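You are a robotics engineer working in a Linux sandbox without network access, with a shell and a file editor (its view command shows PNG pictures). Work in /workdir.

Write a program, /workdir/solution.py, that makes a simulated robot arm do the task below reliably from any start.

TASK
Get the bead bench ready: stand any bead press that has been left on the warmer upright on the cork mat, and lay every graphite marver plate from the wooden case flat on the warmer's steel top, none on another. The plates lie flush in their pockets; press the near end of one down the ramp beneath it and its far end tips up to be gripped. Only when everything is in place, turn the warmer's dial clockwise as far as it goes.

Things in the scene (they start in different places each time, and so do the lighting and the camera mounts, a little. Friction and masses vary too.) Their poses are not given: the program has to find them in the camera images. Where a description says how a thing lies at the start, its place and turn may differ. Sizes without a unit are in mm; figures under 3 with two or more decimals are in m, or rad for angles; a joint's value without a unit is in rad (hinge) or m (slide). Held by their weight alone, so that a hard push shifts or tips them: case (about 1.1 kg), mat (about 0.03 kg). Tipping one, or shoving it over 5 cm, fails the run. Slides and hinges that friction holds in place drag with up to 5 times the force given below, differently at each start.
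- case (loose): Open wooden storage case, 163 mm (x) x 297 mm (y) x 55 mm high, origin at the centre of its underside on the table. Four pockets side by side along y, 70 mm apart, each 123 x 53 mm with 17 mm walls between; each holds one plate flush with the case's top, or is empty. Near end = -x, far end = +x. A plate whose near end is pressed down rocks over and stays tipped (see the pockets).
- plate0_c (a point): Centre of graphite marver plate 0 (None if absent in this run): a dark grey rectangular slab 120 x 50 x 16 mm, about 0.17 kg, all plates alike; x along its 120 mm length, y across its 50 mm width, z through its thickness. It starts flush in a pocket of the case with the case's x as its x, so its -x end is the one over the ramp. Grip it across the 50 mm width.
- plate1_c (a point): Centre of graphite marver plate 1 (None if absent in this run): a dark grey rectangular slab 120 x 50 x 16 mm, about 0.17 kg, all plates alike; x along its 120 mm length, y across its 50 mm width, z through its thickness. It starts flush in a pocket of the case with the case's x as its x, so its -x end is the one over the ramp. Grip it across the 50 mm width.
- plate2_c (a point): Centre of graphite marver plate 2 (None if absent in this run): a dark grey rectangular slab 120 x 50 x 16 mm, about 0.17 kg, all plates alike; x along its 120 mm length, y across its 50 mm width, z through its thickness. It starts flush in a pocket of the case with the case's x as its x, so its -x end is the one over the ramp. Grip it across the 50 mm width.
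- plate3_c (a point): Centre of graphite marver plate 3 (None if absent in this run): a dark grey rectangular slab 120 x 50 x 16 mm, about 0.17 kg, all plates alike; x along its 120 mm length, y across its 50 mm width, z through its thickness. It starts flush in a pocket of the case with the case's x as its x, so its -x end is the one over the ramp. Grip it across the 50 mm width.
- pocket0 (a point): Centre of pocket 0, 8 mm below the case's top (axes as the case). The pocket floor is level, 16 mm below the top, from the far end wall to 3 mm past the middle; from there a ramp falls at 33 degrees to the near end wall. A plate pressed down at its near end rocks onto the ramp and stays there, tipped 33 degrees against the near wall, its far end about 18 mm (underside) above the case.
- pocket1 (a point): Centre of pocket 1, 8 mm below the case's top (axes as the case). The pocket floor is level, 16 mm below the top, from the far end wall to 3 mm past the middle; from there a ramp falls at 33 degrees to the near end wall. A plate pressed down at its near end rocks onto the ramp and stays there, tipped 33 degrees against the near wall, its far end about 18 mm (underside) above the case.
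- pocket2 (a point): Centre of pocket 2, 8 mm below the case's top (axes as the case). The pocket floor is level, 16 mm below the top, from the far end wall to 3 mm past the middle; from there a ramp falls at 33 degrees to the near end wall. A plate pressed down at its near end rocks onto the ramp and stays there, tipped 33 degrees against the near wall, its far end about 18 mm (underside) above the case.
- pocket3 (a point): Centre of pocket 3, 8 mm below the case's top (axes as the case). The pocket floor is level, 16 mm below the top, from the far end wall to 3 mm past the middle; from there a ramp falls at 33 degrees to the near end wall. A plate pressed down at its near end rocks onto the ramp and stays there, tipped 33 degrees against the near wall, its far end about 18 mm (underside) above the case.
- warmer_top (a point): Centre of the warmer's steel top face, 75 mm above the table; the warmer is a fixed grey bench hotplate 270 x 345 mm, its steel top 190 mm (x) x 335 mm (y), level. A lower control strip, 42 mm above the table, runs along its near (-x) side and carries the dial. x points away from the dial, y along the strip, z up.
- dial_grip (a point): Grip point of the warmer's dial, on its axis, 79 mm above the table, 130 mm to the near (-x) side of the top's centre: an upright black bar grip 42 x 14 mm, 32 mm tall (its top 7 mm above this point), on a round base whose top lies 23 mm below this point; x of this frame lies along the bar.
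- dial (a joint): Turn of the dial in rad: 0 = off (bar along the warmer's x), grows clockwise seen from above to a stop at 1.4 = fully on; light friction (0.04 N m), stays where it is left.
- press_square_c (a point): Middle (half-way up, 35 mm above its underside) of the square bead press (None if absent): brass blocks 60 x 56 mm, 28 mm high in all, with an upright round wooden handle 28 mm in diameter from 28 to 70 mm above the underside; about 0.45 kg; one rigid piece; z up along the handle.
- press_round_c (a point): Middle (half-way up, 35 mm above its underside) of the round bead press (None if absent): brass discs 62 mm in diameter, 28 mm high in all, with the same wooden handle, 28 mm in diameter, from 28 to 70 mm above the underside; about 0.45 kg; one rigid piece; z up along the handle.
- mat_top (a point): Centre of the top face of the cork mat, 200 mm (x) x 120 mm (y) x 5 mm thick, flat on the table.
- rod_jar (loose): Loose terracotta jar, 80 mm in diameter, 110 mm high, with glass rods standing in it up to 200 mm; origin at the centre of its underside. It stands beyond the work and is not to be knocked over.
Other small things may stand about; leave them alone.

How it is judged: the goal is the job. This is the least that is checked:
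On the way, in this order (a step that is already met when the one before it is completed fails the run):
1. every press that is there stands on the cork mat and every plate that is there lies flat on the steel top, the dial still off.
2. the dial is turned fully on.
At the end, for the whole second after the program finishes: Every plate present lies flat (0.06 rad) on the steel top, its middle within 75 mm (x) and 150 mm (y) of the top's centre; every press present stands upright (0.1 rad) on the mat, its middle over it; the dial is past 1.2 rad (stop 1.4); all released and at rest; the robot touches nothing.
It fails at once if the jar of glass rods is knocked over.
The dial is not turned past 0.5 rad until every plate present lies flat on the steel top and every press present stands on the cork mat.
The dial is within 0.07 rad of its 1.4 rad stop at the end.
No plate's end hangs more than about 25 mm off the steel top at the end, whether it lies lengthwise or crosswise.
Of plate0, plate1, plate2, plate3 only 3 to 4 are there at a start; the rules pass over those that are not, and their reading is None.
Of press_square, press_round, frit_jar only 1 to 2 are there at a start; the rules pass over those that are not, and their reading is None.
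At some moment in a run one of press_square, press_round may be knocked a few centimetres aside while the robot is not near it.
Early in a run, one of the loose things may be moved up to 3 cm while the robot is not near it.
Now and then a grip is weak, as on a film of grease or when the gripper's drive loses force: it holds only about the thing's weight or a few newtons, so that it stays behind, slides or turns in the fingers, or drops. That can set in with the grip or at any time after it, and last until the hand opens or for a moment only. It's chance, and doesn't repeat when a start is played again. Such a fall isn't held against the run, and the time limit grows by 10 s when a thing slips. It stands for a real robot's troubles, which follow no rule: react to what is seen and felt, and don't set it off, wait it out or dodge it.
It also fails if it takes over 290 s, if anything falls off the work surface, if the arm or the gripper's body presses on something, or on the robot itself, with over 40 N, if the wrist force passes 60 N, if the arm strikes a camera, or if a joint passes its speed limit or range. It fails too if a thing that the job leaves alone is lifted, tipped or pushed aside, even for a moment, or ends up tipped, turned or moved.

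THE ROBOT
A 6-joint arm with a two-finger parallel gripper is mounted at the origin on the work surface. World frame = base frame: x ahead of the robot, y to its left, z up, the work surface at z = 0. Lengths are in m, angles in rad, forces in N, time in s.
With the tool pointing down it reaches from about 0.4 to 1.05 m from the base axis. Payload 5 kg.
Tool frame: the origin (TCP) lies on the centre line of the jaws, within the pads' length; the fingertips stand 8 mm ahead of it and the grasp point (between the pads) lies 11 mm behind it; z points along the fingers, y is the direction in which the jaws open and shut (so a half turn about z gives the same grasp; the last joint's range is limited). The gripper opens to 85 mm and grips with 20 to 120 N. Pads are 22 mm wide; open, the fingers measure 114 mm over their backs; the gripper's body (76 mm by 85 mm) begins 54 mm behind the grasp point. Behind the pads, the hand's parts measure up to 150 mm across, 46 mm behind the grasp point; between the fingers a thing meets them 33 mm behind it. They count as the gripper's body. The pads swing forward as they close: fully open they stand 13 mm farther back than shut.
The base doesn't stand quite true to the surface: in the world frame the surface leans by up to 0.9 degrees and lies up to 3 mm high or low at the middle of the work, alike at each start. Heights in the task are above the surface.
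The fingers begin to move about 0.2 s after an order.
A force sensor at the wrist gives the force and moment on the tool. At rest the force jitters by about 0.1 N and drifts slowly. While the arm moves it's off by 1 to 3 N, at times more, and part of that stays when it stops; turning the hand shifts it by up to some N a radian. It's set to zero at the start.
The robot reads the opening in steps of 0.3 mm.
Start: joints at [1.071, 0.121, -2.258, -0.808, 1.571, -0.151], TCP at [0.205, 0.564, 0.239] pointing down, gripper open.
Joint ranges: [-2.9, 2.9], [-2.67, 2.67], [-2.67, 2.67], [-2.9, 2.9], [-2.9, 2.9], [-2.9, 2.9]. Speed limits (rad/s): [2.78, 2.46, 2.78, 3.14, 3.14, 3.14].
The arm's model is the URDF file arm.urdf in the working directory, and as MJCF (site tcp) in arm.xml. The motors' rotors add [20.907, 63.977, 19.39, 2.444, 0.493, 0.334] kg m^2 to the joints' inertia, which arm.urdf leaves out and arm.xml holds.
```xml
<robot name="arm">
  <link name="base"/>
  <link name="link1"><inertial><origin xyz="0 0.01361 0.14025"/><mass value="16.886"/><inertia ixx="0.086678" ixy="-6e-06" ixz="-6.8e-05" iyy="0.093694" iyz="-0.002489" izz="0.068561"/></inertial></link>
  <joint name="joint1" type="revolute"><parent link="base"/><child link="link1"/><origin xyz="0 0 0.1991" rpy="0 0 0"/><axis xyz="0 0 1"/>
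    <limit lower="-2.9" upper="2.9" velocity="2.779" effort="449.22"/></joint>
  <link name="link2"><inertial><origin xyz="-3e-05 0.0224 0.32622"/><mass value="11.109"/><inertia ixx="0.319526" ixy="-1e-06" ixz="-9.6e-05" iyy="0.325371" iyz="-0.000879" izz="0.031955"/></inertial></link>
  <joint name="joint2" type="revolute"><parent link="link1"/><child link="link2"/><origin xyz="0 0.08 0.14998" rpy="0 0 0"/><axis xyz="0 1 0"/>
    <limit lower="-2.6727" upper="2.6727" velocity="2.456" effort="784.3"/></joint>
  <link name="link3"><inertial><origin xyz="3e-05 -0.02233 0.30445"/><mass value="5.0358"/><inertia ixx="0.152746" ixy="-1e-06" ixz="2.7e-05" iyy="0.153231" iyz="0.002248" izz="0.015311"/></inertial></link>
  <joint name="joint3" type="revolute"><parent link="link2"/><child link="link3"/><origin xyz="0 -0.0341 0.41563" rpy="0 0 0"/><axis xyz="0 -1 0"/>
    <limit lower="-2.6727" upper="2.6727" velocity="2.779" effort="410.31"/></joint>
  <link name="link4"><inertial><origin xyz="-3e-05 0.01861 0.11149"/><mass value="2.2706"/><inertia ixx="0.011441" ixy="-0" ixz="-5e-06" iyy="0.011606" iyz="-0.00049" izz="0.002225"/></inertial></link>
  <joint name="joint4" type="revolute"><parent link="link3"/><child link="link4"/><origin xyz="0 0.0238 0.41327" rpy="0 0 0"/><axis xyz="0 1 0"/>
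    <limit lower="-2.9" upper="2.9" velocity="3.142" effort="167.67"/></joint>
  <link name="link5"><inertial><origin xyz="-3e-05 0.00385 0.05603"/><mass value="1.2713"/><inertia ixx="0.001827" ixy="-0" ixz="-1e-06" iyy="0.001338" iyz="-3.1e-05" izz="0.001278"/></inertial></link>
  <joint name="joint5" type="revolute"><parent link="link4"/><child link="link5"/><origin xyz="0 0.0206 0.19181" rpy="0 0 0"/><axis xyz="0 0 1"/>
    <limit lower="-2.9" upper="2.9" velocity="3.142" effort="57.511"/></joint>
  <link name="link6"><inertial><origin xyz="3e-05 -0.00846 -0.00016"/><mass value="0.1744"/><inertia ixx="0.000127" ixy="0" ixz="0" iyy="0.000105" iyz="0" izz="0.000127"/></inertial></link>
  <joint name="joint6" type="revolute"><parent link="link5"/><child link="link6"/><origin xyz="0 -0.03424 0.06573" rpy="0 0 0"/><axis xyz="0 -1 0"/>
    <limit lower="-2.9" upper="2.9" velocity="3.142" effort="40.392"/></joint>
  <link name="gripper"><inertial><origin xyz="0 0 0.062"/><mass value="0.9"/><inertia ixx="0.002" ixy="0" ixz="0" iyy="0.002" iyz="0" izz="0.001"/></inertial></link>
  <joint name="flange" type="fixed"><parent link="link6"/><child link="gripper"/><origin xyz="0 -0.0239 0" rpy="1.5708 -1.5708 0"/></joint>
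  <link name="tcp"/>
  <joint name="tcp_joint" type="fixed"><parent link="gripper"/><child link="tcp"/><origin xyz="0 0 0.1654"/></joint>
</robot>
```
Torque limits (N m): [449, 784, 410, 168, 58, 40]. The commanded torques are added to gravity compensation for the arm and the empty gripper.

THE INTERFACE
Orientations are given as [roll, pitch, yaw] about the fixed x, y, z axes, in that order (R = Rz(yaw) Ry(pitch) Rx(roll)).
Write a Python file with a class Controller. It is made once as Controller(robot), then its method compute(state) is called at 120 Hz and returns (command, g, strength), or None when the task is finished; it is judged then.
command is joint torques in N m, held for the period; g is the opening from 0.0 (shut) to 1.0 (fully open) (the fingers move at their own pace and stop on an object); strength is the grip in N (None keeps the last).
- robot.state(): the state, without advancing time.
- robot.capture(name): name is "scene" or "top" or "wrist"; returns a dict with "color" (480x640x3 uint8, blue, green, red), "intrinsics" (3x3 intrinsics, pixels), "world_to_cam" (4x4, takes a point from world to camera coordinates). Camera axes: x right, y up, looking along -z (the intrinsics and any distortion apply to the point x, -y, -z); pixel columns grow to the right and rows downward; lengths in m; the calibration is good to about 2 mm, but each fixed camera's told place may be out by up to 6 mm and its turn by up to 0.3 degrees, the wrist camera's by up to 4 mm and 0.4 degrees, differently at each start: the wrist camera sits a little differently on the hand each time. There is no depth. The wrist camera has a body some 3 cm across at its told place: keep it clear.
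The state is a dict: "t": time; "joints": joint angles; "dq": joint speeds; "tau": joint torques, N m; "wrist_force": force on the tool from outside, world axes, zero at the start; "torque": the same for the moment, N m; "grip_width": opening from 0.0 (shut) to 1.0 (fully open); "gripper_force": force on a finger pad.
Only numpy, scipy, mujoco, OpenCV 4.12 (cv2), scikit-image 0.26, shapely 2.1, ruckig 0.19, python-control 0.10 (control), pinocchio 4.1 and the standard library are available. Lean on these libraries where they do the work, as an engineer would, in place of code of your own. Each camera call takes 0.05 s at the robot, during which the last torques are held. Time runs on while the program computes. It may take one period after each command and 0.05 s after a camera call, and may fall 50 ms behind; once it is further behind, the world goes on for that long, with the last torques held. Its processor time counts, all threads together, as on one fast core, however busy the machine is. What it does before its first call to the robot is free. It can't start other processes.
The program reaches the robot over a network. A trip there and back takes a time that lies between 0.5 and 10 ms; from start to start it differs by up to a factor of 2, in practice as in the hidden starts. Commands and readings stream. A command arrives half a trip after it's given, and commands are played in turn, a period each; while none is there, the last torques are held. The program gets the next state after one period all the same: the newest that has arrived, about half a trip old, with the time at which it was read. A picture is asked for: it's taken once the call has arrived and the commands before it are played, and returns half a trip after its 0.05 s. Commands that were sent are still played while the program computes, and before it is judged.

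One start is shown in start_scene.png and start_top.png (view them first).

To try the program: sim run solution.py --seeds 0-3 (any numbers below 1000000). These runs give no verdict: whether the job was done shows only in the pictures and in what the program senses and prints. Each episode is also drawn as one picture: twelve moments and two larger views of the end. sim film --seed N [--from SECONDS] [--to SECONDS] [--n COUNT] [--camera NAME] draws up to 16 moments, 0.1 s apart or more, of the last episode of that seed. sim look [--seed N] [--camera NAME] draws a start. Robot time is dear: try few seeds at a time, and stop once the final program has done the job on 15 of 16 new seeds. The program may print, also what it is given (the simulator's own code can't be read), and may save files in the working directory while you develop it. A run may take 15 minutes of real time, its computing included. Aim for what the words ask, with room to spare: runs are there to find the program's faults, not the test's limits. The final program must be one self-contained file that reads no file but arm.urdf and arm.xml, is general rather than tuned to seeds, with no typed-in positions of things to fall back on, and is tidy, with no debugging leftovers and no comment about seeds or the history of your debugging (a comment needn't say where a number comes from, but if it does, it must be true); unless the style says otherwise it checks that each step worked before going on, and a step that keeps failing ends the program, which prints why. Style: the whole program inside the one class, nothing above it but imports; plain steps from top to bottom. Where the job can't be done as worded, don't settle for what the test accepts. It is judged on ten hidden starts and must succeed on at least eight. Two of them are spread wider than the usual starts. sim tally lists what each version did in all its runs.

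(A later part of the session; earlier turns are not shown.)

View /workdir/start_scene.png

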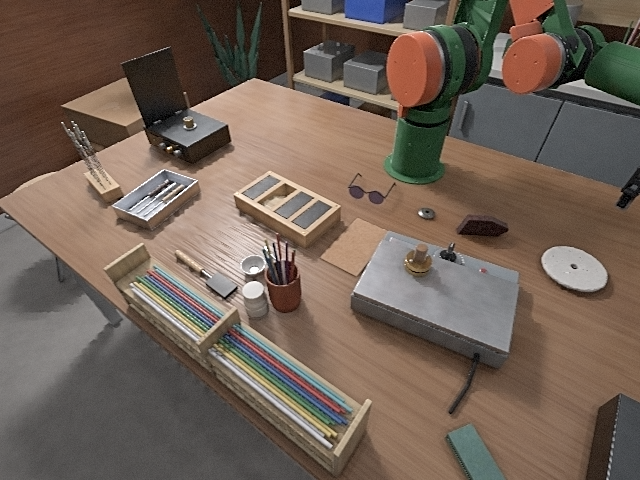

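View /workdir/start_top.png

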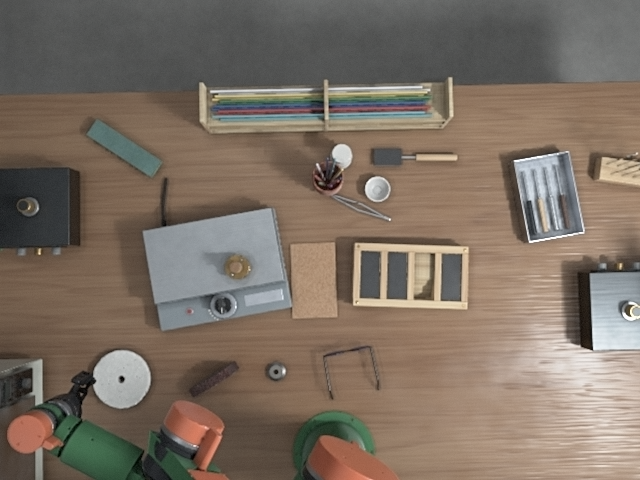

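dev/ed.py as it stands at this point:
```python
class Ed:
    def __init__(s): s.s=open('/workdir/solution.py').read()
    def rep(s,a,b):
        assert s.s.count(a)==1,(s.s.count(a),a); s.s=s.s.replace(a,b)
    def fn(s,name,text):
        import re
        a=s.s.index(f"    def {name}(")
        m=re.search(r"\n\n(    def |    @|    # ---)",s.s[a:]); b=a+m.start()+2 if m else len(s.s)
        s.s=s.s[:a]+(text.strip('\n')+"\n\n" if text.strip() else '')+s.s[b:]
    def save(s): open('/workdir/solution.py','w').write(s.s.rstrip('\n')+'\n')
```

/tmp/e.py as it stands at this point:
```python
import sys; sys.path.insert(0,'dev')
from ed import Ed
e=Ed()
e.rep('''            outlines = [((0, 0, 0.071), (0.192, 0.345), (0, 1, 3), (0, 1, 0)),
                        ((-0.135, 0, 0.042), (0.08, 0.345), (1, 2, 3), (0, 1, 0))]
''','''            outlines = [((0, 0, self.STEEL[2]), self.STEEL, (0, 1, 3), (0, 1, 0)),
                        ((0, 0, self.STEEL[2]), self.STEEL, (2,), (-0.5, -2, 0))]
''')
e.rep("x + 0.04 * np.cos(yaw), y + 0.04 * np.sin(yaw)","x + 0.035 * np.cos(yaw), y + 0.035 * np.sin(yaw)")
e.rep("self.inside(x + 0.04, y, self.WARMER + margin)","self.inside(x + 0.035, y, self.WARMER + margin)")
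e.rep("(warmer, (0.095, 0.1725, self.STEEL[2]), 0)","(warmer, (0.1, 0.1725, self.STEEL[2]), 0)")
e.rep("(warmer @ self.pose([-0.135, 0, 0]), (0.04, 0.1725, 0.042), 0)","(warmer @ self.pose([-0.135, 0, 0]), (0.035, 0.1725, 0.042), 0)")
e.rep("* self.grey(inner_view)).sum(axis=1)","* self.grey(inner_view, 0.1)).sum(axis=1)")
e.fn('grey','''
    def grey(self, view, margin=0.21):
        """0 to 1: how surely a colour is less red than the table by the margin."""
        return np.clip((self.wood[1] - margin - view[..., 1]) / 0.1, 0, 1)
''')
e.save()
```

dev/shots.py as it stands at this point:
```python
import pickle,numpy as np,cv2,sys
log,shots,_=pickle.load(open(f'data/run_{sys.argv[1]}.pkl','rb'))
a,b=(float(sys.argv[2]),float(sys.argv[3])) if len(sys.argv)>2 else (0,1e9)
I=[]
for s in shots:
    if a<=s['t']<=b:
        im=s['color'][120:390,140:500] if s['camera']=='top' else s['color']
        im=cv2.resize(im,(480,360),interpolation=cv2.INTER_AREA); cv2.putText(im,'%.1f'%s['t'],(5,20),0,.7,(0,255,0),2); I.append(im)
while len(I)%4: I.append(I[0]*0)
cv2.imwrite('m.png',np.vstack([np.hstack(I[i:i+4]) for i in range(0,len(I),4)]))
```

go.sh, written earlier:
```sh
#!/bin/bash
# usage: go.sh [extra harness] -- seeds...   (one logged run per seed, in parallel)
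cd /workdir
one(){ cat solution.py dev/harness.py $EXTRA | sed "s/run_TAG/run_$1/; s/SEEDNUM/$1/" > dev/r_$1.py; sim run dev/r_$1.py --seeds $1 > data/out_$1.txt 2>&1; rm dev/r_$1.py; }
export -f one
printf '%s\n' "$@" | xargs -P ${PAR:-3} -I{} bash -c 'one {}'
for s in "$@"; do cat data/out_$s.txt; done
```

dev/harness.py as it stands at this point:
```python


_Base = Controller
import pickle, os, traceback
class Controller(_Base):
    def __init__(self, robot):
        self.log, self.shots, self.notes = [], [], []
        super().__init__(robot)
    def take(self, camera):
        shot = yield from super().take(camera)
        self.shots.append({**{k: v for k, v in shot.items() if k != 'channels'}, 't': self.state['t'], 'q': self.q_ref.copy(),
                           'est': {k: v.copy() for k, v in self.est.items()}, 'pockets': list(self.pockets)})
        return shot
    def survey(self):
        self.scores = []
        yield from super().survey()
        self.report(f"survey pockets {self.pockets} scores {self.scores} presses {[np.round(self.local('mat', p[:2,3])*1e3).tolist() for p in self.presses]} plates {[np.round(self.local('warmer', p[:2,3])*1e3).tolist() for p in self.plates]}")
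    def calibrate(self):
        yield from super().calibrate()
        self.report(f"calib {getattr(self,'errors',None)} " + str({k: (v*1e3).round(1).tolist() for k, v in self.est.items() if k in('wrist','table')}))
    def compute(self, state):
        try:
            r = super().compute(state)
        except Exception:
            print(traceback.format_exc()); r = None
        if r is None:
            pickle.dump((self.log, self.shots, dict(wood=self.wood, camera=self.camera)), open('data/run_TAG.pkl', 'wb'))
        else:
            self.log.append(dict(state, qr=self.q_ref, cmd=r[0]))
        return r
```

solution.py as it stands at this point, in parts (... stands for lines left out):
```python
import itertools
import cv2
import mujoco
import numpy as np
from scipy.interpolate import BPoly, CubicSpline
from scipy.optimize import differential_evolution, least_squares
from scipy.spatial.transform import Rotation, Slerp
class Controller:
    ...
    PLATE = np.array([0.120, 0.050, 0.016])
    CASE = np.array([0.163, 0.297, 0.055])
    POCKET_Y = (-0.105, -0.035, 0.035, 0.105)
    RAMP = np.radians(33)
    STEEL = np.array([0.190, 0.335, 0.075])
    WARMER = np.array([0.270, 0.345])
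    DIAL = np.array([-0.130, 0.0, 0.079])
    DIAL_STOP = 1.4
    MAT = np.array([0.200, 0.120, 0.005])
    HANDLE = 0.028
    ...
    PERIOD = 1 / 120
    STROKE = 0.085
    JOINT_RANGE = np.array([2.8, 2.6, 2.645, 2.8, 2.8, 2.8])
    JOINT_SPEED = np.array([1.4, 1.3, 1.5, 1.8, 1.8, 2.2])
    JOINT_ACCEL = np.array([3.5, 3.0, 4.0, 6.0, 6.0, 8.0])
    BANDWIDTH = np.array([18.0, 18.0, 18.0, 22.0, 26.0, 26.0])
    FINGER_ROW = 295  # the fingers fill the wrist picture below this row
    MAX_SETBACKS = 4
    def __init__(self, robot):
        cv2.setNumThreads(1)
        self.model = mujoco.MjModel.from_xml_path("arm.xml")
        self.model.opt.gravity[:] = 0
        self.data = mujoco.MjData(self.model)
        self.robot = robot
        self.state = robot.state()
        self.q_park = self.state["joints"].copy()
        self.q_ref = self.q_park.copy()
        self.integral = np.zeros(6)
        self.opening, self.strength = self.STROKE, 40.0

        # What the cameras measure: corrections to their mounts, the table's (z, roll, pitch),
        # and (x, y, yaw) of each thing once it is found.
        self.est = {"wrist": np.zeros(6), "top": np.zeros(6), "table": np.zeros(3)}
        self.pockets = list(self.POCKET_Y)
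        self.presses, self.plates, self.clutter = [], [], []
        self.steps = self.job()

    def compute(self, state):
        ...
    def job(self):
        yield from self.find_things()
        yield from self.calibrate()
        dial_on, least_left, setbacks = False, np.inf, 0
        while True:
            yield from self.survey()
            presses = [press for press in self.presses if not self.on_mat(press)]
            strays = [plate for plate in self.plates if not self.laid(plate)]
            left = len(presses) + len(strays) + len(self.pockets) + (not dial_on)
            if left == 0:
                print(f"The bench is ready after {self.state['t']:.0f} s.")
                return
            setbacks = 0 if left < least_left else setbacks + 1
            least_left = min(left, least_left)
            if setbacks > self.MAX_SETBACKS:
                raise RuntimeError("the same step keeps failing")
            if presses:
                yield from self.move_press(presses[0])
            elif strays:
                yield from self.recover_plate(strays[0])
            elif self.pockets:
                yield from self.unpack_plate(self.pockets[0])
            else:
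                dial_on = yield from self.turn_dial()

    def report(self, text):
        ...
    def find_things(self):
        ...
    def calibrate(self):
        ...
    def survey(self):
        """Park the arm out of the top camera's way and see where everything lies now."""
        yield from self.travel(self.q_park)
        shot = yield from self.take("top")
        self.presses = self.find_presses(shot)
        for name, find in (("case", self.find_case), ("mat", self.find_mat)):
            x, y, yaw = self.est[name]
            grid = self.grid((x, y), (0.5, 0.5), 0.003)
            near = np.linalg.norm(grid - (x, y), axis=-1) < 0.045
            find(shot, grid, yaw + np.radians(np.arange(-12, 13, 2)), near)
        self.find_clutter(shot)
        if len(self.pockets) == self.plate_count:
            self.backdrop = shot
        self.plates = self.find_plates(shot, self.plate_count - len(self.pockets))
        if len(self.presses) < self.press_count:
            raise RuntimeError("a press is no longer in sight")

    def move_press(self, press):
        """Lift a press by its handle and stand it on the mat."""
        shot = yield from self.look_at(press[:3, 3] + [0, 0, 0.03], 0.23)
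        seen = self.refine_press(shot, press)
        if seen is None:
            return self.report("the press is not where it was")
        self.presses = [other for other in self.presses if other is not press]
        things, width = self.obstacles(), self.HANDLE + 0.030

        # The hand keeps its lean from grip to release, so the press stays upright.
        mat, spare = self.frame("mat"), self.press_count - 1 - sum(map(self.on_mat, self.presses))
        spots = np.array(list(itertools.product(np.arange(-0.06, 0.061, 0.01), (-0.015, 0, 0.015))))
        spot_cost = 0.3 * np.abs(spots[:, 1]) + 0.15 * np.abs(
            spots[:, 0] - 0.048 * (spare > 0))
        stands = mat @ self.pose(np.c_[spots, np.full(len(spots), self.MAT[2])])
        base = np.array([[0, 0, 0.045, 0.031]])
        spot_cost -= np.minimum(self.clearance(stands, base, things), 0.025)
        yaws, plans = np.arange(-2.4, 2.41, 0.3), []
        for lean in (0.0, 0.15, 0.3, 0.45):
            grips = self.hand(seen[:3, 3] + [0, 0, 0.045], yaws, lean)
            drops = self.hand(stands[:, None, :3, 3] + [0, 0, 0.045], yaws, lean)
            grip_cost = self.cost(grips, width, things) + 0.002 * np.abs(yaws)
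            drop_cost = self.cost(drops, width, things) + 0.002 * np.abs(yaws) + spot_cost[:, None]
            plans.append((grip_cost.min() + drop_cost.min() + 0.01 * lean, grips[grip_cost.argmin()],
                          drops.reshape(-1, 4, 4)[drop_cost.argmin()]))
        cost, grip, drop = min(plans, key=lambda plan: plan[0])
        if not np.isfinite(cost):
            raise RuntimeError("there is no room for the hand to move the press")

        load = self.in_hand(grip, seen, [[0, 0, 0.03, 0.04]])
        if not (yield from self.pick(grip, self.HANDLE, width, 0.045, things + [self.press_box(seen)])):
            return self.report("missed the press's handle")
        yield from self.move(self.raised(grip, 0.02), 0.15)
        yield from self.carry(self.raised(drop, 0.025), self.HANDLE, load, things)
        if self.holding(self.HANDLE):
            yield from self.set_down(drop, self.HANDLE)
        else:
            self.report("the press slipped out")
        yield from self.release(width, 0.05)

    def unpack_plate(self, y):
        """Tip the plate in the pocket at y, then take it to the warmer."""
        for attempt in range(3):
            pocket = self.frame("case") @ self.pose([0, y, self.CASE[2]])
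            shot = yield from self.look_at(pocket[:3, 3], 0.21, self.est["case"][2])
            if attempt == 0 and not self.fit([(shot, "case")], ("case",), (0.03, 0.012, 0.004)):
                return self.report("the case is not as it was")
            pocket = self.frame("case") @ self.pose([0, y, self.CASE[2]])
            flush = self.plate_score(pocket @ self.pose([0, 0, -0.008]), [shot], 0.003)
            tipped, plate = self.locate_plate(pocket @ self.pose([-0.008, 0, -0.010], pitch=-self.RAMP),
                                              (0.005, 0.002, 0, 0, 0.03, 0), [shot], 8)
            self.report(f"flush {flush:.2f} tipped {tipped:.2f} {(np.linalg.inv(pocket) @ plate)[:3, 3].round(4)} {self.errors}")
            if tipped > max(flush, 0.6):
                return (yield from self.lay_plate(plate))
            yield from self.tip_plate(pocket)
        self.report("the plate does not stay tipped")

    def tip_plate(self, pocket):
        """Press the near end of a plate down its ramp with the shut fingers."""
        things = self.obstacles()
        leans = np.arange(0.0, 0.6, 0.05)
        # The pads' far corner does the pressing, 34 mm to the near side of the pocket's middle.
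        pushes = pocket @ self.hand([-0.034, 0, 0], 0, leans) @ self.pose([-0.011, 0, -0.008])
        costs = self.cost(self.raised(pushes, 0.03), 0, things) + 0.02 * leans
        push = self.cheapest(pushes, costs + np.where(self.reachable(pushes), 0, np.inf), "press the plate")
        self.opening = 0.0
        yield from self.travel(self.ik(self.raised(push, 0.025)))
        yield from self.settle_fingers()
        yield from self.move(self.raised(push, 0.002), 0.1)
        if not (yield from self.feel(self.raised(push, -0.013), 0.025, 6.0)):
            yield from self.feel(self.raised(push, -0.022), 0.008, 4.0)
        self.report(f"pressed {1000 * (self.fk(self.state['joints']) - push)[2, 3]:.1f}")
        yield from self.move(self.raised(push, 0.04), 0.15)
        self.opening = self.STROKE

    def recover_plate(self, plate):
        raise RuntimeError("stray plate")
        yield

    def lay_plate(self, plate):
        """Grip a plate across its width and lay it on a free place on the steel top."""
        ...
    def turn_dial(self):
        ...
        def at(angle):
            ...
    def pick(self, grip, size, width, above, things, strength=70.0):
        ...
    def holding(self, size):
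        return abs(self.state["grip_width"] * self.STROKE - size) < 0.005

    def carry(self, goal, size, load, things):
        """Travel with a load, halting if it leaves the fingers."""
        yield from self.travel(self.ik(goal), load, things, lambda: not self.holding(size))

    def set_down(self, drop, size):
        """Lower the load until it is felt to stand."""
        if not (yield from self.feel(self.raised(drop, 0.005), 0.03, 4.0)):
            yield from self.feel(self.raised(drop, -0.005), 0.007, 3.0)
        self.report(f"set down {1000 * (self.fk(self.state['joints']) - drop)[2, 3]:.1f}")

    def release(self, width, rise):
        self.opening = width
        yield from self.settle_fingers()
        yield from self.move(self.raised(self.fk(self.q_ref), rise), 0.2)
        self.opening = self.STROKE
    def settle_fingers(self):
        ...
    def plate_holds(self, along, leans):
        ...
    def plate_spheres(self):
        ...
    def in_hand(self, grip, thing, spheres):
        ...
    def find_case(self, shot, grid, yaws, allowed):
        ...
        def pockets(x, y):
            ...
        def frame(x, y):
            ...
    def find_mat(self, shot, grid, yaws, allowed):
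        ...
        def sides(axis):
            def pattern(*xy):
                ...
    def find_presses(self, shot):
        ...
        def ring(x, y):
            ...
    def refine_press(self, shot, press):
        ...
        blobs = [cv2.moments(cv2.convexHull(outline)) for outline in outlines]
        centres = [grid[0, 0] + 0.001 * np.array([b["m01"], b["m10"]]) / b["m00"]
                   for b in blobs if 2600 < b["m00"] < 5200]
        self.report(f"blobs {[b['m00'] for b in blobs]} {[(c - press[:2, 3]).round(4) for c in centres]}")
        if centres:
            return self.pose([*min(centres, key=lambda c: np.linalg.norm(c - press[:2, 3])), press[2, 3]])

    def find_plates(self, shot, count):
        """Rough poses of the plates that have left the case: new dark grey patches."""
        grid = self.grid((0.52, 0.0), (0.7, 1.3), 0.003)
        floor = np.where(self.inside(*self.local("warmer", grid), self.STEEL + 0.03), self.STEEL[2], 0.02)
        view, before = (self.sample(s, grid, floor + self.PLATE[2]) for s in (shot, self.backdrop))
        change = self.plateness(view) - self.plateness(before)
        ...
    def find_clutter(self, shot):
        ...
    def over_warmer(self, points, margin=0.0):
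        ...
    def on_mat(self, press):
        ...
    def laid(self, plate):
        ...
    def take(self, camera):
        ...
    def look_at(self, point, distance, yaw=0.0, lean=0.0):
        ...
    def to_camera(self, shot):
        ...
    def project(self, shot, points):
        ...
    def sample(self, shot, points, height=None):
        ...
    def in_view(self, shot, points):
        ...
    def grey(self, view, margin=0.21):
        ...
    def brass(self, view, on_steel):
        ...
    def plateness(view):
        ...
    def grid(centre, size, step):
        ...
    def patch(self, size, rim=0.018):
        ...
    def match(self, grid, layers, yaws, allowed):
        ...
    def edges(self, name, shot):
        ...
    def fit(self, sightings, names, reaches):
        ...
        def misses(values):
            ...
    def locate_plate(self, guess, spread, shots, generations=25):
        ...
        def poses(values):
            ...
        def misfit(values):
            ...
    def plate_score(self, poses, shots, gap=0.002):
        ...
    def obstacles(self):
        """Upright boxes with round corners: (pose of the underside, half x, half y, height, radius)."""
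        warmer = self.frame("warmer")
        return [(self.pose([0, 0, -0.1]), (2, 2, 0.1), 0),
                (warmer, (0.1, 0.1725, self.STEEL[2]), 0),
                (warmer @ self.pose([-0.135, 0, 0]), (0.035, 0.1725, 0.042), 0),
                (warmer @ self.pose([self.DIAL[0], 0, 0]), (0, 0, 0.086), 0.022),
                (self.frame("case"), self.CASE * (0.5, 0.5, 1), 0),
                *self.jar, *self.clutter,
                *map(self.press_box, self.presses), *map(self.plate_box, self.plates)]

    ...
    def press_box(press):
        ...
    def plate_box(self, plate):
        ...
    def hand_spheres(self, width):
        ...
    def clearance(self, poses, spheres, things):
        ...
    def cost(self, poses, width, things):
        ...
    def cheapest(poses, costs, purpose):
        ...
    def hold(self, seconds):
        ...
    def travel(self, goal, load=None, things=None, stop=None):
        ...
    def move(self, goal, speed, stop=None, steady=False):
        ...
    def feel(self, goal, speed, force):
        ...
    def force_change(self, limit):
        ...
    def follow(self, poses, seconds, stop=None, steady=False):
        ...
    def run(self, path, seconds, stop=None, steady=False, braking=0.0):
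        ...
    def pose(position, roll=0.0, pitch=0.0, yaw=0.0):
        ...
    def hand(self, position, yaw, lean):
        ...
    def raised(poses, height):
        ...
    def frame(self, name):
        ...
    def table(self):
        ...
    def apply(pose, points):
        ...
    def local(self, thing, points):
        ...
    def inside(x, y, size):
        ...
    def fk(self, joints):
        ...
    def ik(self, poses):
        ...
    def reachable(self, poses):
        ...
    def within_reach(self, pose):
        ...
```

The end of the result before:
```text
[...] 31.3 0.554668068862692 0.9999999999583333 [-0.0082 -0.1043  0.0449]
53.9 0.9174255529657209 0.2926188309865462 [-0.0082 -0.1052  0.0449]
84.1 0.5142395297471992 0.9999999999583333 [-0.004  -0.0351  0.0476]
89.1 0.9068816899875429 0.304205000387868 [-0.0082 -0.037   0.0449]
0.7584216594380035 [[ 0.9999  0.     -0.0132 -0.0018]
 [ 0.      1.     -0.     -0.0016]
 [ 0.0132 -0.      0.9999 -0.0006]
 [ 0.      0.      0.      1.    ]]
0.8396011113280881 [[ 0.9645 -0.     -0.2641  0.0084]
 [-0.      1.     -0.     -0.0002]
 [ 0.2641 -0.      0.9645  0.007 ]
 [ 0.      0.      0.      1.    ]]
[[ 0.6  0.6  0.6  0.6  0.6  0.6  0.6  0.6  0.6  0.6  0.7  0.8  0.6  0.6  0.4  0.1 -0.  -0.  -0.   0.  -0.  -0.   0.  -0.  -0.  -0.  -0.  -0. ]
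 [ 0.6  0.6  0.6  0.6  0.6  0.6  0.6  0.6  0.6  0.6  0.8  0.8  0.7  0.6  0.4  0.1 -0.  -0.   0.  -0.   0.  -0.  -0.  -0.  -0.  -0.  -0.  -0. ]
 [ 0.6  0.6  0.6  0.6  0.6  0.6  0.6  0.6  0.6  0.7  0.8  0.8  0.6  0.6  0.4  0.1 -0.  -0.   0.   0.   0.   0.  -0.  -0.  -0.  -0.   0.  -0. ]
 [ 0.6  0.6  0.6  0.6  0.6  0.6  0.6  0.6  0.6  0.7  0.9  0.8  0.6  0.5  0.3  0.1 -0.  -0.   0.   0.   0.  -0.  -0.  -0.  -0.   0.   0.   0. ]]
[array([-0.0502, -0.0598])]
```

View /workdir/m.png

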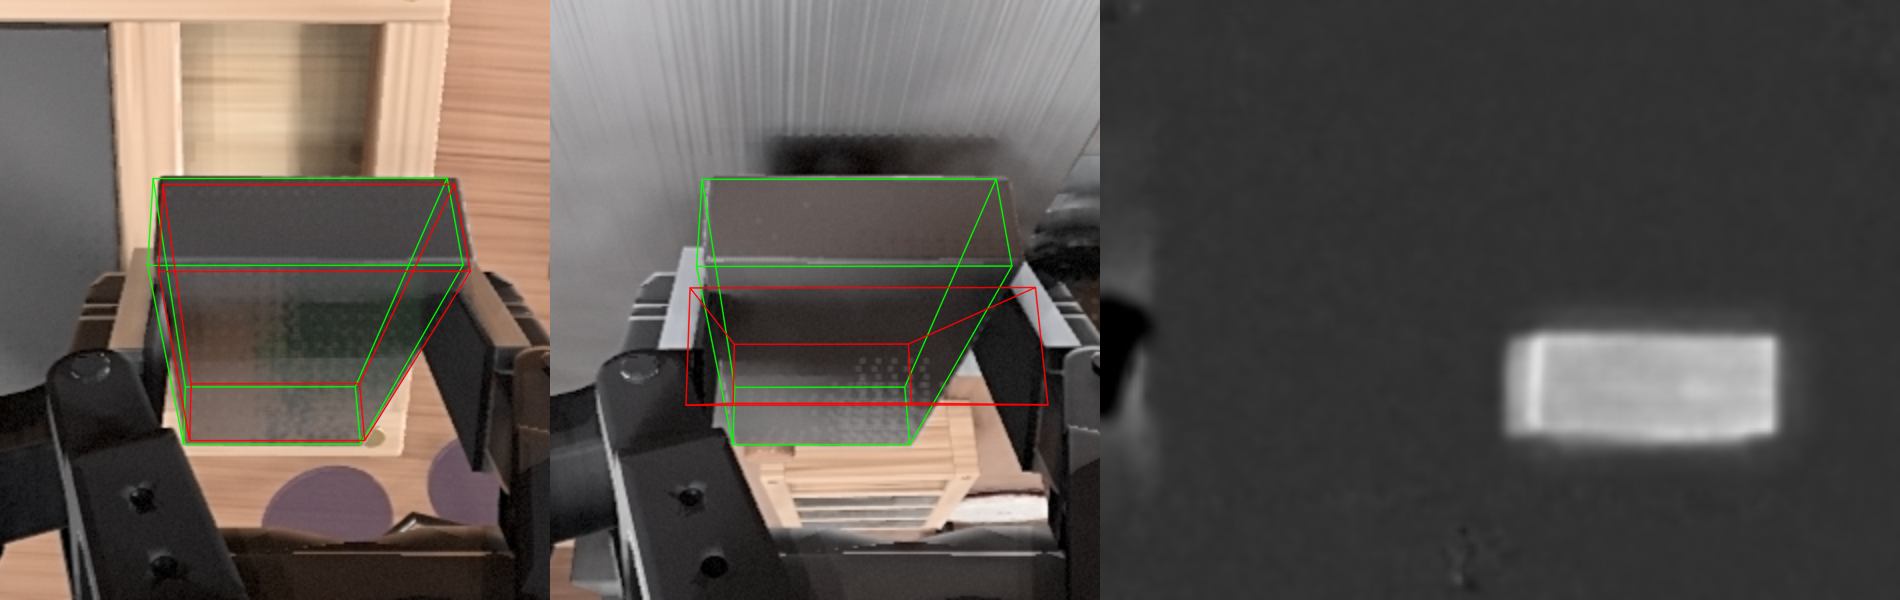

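```bash
cd /workdir; cat > /tmp/e.py <<'E'
import sys; sys.path.insert(0,'dev')
from ed import Ed
e=Ed()
e.rep("self.presses, self.plates, self.clutter = [], [], []","self.presses, self.laid, self.strays, self.clutter = [], [], [], []")
e.rep("            strays = [plate for plate in self.plates if not self.laid(plate)]\n","")
e.rep("left = len(presses) + len(strays) + len(self.pockets) + (not dial_on)","left = len(presses) + self.plate_count - len(self.laid) + (not dial_on)")
e.rep("""            elif strays:
                yield from self.recover_plate(strays[0])""","""            elif self.strays:
                yield from self.recover_plate(self.strays.pop(0))""")
e.rep("        self.plates = self.find_plates(shot, self.plate_count - len(self.pockets))\n","        self.find_plates(shot)\n        self.overview = shot\n")
e.rep("*map(self.plate_box, self.plates)]","*map(self.plate_box, self.laid + self.strays)]")
e.fn('laid','')
e.fn('find_plates','''
    def find_plates(self, shot):
        """Confirm the laid plates, and roughly place any other that has left the case."""
        grid = self.grid((0.52, 0.0), (0.7, 1.3), 0.003)
        floor = np.where(self.inside(*self.local("warmer", grid), self.STEEL + 0.03), self.STEEL[2], 0.02)
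        view, before = (self.sample(s, grid, floor + self.PLATE[2]) for s in (shot, self.backdrop))
        change = self.plateness(view) - self.plateness(before)
        new = np.clip((change - np.median(change)) / 0.7, 0, 1)
        x, y = self.local("case", grid)
        new[self.inside(x, y, self.CASE)] = 1
        for middle in self.pockets:
            new[self.inside(x, y - middle, self.PLATE + 0.008)] = 0
        slab = new * self.grey(view, 0.15)

        def best_near(point):
            window = tuple(slice(max(i - 45, 0), i + 46) for i in ((point - grid[0, 0]) / 0.003).astype(int))
            near = np.linalg.norm(grid[window] - point, axis=-1) < 0.05
            score, (x, y, yaw) = self.match(grid[window], [(slab[window], self.patch(self.PLATE, 0.012))],
                                            np.radians(np.arange(-90, 90, 5)), near)
            self.scores = getattr(self, "scores", []) + [round(float(score), 2), round(1000 * float(np.hypot(x - point[0], y - point[1])))]
            height = floor.flat[np.linalg.norm(grid - (x, y), axis=-1).argmin()]
            return score, self.pose([x, y, height + self.PLATE[2] / 2], yaw=yaw)

        def still_there(plate):
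            score, seen = best_near(plate[:2, 3])
            return (score > 0.2 and np.linalg.norm((seen - plate)[:2, 3]) < 0.018
                    and abs(seen[:2, 0] @ plate[:2, 1]) < 0.2)

        self.laid, self.strays = [plate for plate in self.laid if still_there(plate)], []
        for plate in self.laid:
            slab[self.inside(*self.local(plate, grid), self.PLATE + 0.012)] = 0
        while len(self.pockets) + len(self.laid) + len(self.strays) < self.plate_count:
            self.strays.append(best_near(grid.reshape(-1, 2)[cv2.blur(slab, (15, 15)).argmax()])[1])
            slab[self.inside(*self.local(self.strays[-1], grid), self.PLATE + 0.012)] = 0
''')
e.fn('unpack_plate','''
    def unpack_plate(self, y):
        """Tip the plate in the pocket at y, then take it to the warmer."""
        for attempt in range(3):
            pocket = self.frame("case") @ self.pose([0, y, self.CASE[2]])
            shot = yield from self.look_at(pocket[:3, 3], 0.21, self.est["case"][2])
            if attempt == 0 and not self.fit([(shot, "case")], ("case",), (0.03, 0.012, 0.004)):
                self.report("the case's edges are partly hidden")
                return (yield from self.recover_plate(pocket))
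            pocket = self.frame("case") @ self.pose([0, y, self.CASE[2]])
            flush = self.plate_score(pocket @ self.pose([0, 0, -0.008]), [shot], 0.003)
            tipped, plate = self.locate_plate(pocket @ self.pose([-0.008, 0, -0.010], pitch=-self.RAMP),
                                              (0.005, 0.002, 0, 0, 0.02, 0), [shot], 8)
            self.report(f"flush {flush:.2f} tipped {tipped:.2f} {(np.linalg.inv(pocket) @ plate)[:3, 3].round(4)} {self.errors}")
            if flush > max(tipped, 0.75):
                yield from self.tip_plate(pocket)
            elif tipped > 0.7:
                return (yield from self.lay_plate(plate, self.plate_holds(0.032, self.RAMP + np.arange(0, 0.31, 0.05))))
            else:
                self.report("a plate lies askew in its pocket")
                return (yield from self.recover_plate(pocket))
        self.report("the plate does not stay tipped")
''')
e.fn('recover_plate','''
    def recover_plate(self, rough):
        """Measure a fallen plate from several sides, then take it to the warmer."""
        shots = [self.overview]
        for yaw, lean in ((-1.1, 0.3), (0.0, 0.1), (1.1, 0.3)):
            shots.append((yield from self.look_at(np.r_[rough[:2, 3], 0.06], 0.33, yaw, lean)))
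        guess = rough.copy()
        guess[2, 3] = 0.06
        score, plate = self.locate_plate(guess, (0.04, 0.04, 0.055, 0.8, 1.2, 0.6), shots, 60)
        self.report(f"stray {score:.2f} {plate[:3, 3].round(3)} {Rotation.from_matrix(plate[:3, :3]).as_euler('xyz').round(2)}")
        if score < 0.45:
            return self.report("the fallen plate cannot be made out")
        holds = self.plate_holds(np.array([[0.0], [0.015], [0.032]]), np.arange(-0.6, 1.7, 0.1)).reshape(-1, 4, 4)
        yield from self.lay_plate(plate, np.concatenate([holds, self.pose([0, 0, 0], yaw=np.pi) @ holds]))
''')
e.fn('lay_plate','''
    def lay_plate(self, plate, holds):
        """Grip a plate by the best of some holds and lay it on a free place on the steel top."""
        things, width = self.obstacles(), self.PLATE[1] + 0.018
        grips = plate @ holds
        grip_costs = self.cost(grips, width, things) + 0.02 * np.arccos(-grips[:, 2, 2].clip(-1, 1))

        # Measured from the hand, the plate's long end points along -x. A hold too steep to
        # lay the plate flat with is eased; the plate then turns in the fingers as it is laid.
        holds = self.pose([0, 0, 0], yaw=np.pi * (holds[:, 1, 1] > 0)) @ holds
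        leans = np.arctan2(-holds[:, 0, 2], -holds[:, 2, 2])
        along = (holds @ [0, 0, 0.005, 1])[:, 0]
        holds = self.plate_holds(along, np.minimum(leans, 0.9))
        slots = self.free_slots()
        drops = slots[:, None] @ holds
        starts = self.arc(drops, slots[:, None], along, np.pi / 2)
        outward = np.sum((slots - self.frame("warmer"))[:, :2, 3] * slots[:, :2, 0], axis=1) < 0
        costs = (grip_costs + self.cost(drops, width, things) + np.where(self.reachable(starts), 0, np.inf)
                 + 0.01 * outward[:, None] + 0.02 * np.maximum(leans - 0.9, 0) + 0.2 * along
                 + 0.002 * np.abs(self.ik(drops) - self.ik(grips))[..., 5])
        drop = self.cheapest(drops, costs, "move the plate")
        k, i = np.unravel_index(costs.argmin(), costs.shape)
        grip, slot, along = grips[i], slots[k], along[i]

        if not (yield from self.pick(grip, self.PLATE[1], width, 0.035, things + [self.plate_box(plate)])):
            return self.report("missed the plate")
        uphill = plate[:3, 0] * plate[2, 0]
        yield from self.move(self.pose(0.02 * uphill) @ self.raised(grip, 0.035), 0.12, self.force_change(25.0))
        yield from self.move(self.raised(self.fk(self.q_ref), 0.07), 0.3)

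        # A plate that turns in a weak grip hangs down: carry it with room for that, and lower
        # it on an arc about its long end, which lays it flat at whatever angle it hangs.
        reach = along + self.PLATE[0] / 2
        load = np.array([[-(reach - 0.02) * np.cos(a), 0, (reach - 0.02) * np.sin(a), 0.03]
                         for a in np.arange(0.3, 2.4, 0.3)])
        yield from self.carry(self.raised(starts[k, i], 0.015), self.PLATE[1], load, things)
        for force in (7.0, 25.0):
            if not self.holding(self.PLATE[1]):
                break
            here = self.fk(self.q_ref)
            angle = np.arcsin(np.clip((here - drop)[2, 3] / reach, 0, 1))
            path = [here] + [self.arc(drop, slot, along, a) for a in np.linspace(angle, 0.013 / reach, 9)[1:]]
            if not (yield from self.follow(path, reach * angle / 0.06, self.force_change(force), steady=True)):
                yield from self.set_down(drop, self.PLATE[1])
                break
            self.report("the plate hangs low in the fingers")
            self.strength = 20.0
            yield from self.hold(0.4)
        if self.holding(self.PLATE[1]):
            self.laid.append(slot)
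        else:
            self.report("the plate slipped out")
        yield from self.release(width, 0.04)

    def arc(self, drop, slot, along, angle):
        """The hand, unturned, where the grip would be were the plate swung up about its long end."""
        reach, pose = along + self.PLATE[0] / 2, drop.copy()
        pose[..., :3, 3] += np.asarray(reach)[..., None] * (
            (np.cos(angle) - 1) * slot[..., :3, 0] + np.sin(angle) * slot[..., :3, 2])
        return pose

    def free_slots(self):
        """Plate poses, both ways round, in the quarters of the steel top that are still empty."""
        slots = self.frame("warmer") @ np.array([
            self.pose([x, y, self.STEEL[2] + self.PLATE[2] / 2], yaw=yaw)
            for x in (0.042, -0.042) for y in (-0.076, 0.076) for yaw in (-np.pi / 2, np.pi / 2)])
        slots = slots[self.clearance(self.raised(slots, 0.008), self.plate_spheres(), self.obstacles()) > 0.004]
        if len(slots) == 0:
            raise RuntimeError("there is no free place on the steel top")
        return slots
''')
e.fn('set_down','''
    def set_down(self, drop, size):
        """Lower the load until it is felt to stand."""
        yield from self.feel(self.raised(drop, -0.006), 0.012, 3.0)
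        self.report(f"set down {1000 * (self.fk(self.state['joints']) - drop)[2, 3]:.1f}")
''')
e.rep("yield from self.carry(self.raised(drop, 0.025), self.HANDLE, load, things)\n        if self.holding(self.HANDLE):\n","yield from self.carry(self.raised(drop, 0.035), self.HANDLE, load, things)\n        if self.holding(self.HANDLE):\n            yield from self.feel(self.raised(drop, 0.008), 0.03, 4.0)\n")
e.save()
s=open('dev/harness.py').read()
s=s.replace("plates {[np.round(self.local('warmer', p[:2,3])*1e3).tolist() for p in self.plates]}","laid {len(self.laid)} strays {[np.round(p[:2,3]*1e3).tolist() for p in self.strays]}")
s=s.replace("'pockets': list(self.pockets)}","'pockets': list(self.pockets), 'laid': list(self.laid), 'presses': list(self.presses)}")
s=s.replace("class Controller(_Base):\n","class Controller(_Base):\n    MAX_SETBACKS = 2\n")
open('dev/harness.py','w').write(s)
E
python /tmp/e.py; time dev/go.sh 3; python dev/shots.py 3 40 300
```

View /workdir/m.png

```text
seed 3: ran (141.68 s, 3.62 s of it while the program computed)
  peaks (forces smoothed over 0.04 s; joint_speed as a share of its limit): {'wrist_N': 37.49, 'joint_speed': 0.7}
  printed:
    0.2 s: 4 plates and 2 presses
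    12.0 s: calib [0.38, 0.37, 0.38, 0.63, 0.63] {'wrist': [0.6, 0.2, 2.5, -1.7, 1.4, 2.3], 'table': [4.0, -3.6, 7.7]}
    14.2 s: survey pockets [-0.105, -0.035, 0.035, 0.105] scores [0.92, 0.87] presses [[-114.0, 145.0], [-18.0, 313.0]] laid 0 strays []
    16.4 s: blobs [3625.5] [array([ 0.0003, -0.001 ])]
    23.5 s: set down 0.3
    27.0 s: survey pockets [-0.105, -0.035, 0.035, 0.105] scores [0.97, 0.87] presses [[49.0, -2.0], [-21.0, 313.0]] laid 0 strays []
    28.9 s: blobs [3212.0] [array([-0.0005,  0.0015])]
    35.9 s: set down -0.2
    39.6 s: survey pockets [-0.105, -0.035, 0.035, 0.105] scores [0.97, 0.96] presses [[-67.0, 20.0], [52.0, 1.0]] laid 0 strays []
    44.0 s: flush 1.00 tipped 0.50 [-0.0038 -0.001  -0.0073] [0.54]
    46.9 s: pressed -17.2
    48.4 s: flush 0.34 tipped 0.75 [-0.0089 -0.001  -0.0106] [0.54]
    58.5 s: set down 1.5
    60.9 s: survey pockets [-0.035, 0.035, 0.105] scores [0.97, 0.96, 0.62, 3] presses [[52.0, -2.0], [-67.0, 17.0]] laid 1 strays []
    65.1 s: flush 1.00 tipped 0.49 [-0.0122  0.0012 -0.0127] [0.5]
    68.1 s: pressed -17.2
    69.8 s: flush 0.37 tipped 0.77 [-0.0084 -0.0004 -0.0102] [0.5]
    80.2 s: set down 11.5
    83.8 s: survey pockets [0.035, 0.105] scores [0.97, 0.96, 0.61, 3, 0.62, 4] presses [[-67.0, 17.0], [52.0, -2.0]] laid 2 strays []
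    87.8 s: flush 1.00 tipped 0.48 [-0.0044  0.001  -0.0077] [0.82]
    91.0 s: pressed -17.0
    92.7 s: flush 0.37 tipped 0.82 [-0.0076  0.0002 -0.0098] [0.82]
    103.0 s: set down 1.2
    105.1 s: survey pockets [0.105] scores [0.97, 0.97, 0.61, 3, 0.62, 4, 0.62, 2] presses [[-67.0, 17.0], [52.0, -2.0]] laid 3 strays []
    109.0 s: flush 1.00 tipped 0.45 [-0.012   0.0013 -0.0126] [0.58]
    112.2 s: pressed -17.3
    113.8 s: flush 0.32 tipped 0.82 [-0.0089 -0.0003 -0.0106] [0.58]
    124.0 s: set down 0.9
    126.5 s: survey pockets [] scores [0.97, 0.96, 0.61, 3, 0.62, 4, 0.6, 2, 0.6, 3] presses [[-67.0, 17.0], [55.0, -2.0]] laid 4 strays []
    134.6 s: dial 1.407
    139.4 s: survey pockets [] scores [0.97, 0.96, 0.61, 3, 0.62, 4, 0.6, 2, 0.6, 3] presses [[-67.0, 17.0], [52.0, -2.0]] laid 4 strays []
    The bench is ready after 139 s.
seed 3 drawn, picture: /workdir/pics/film_29_3.png
1 run

real	3m38.809s
user	0m0.046s
sys	0m0.018s
```

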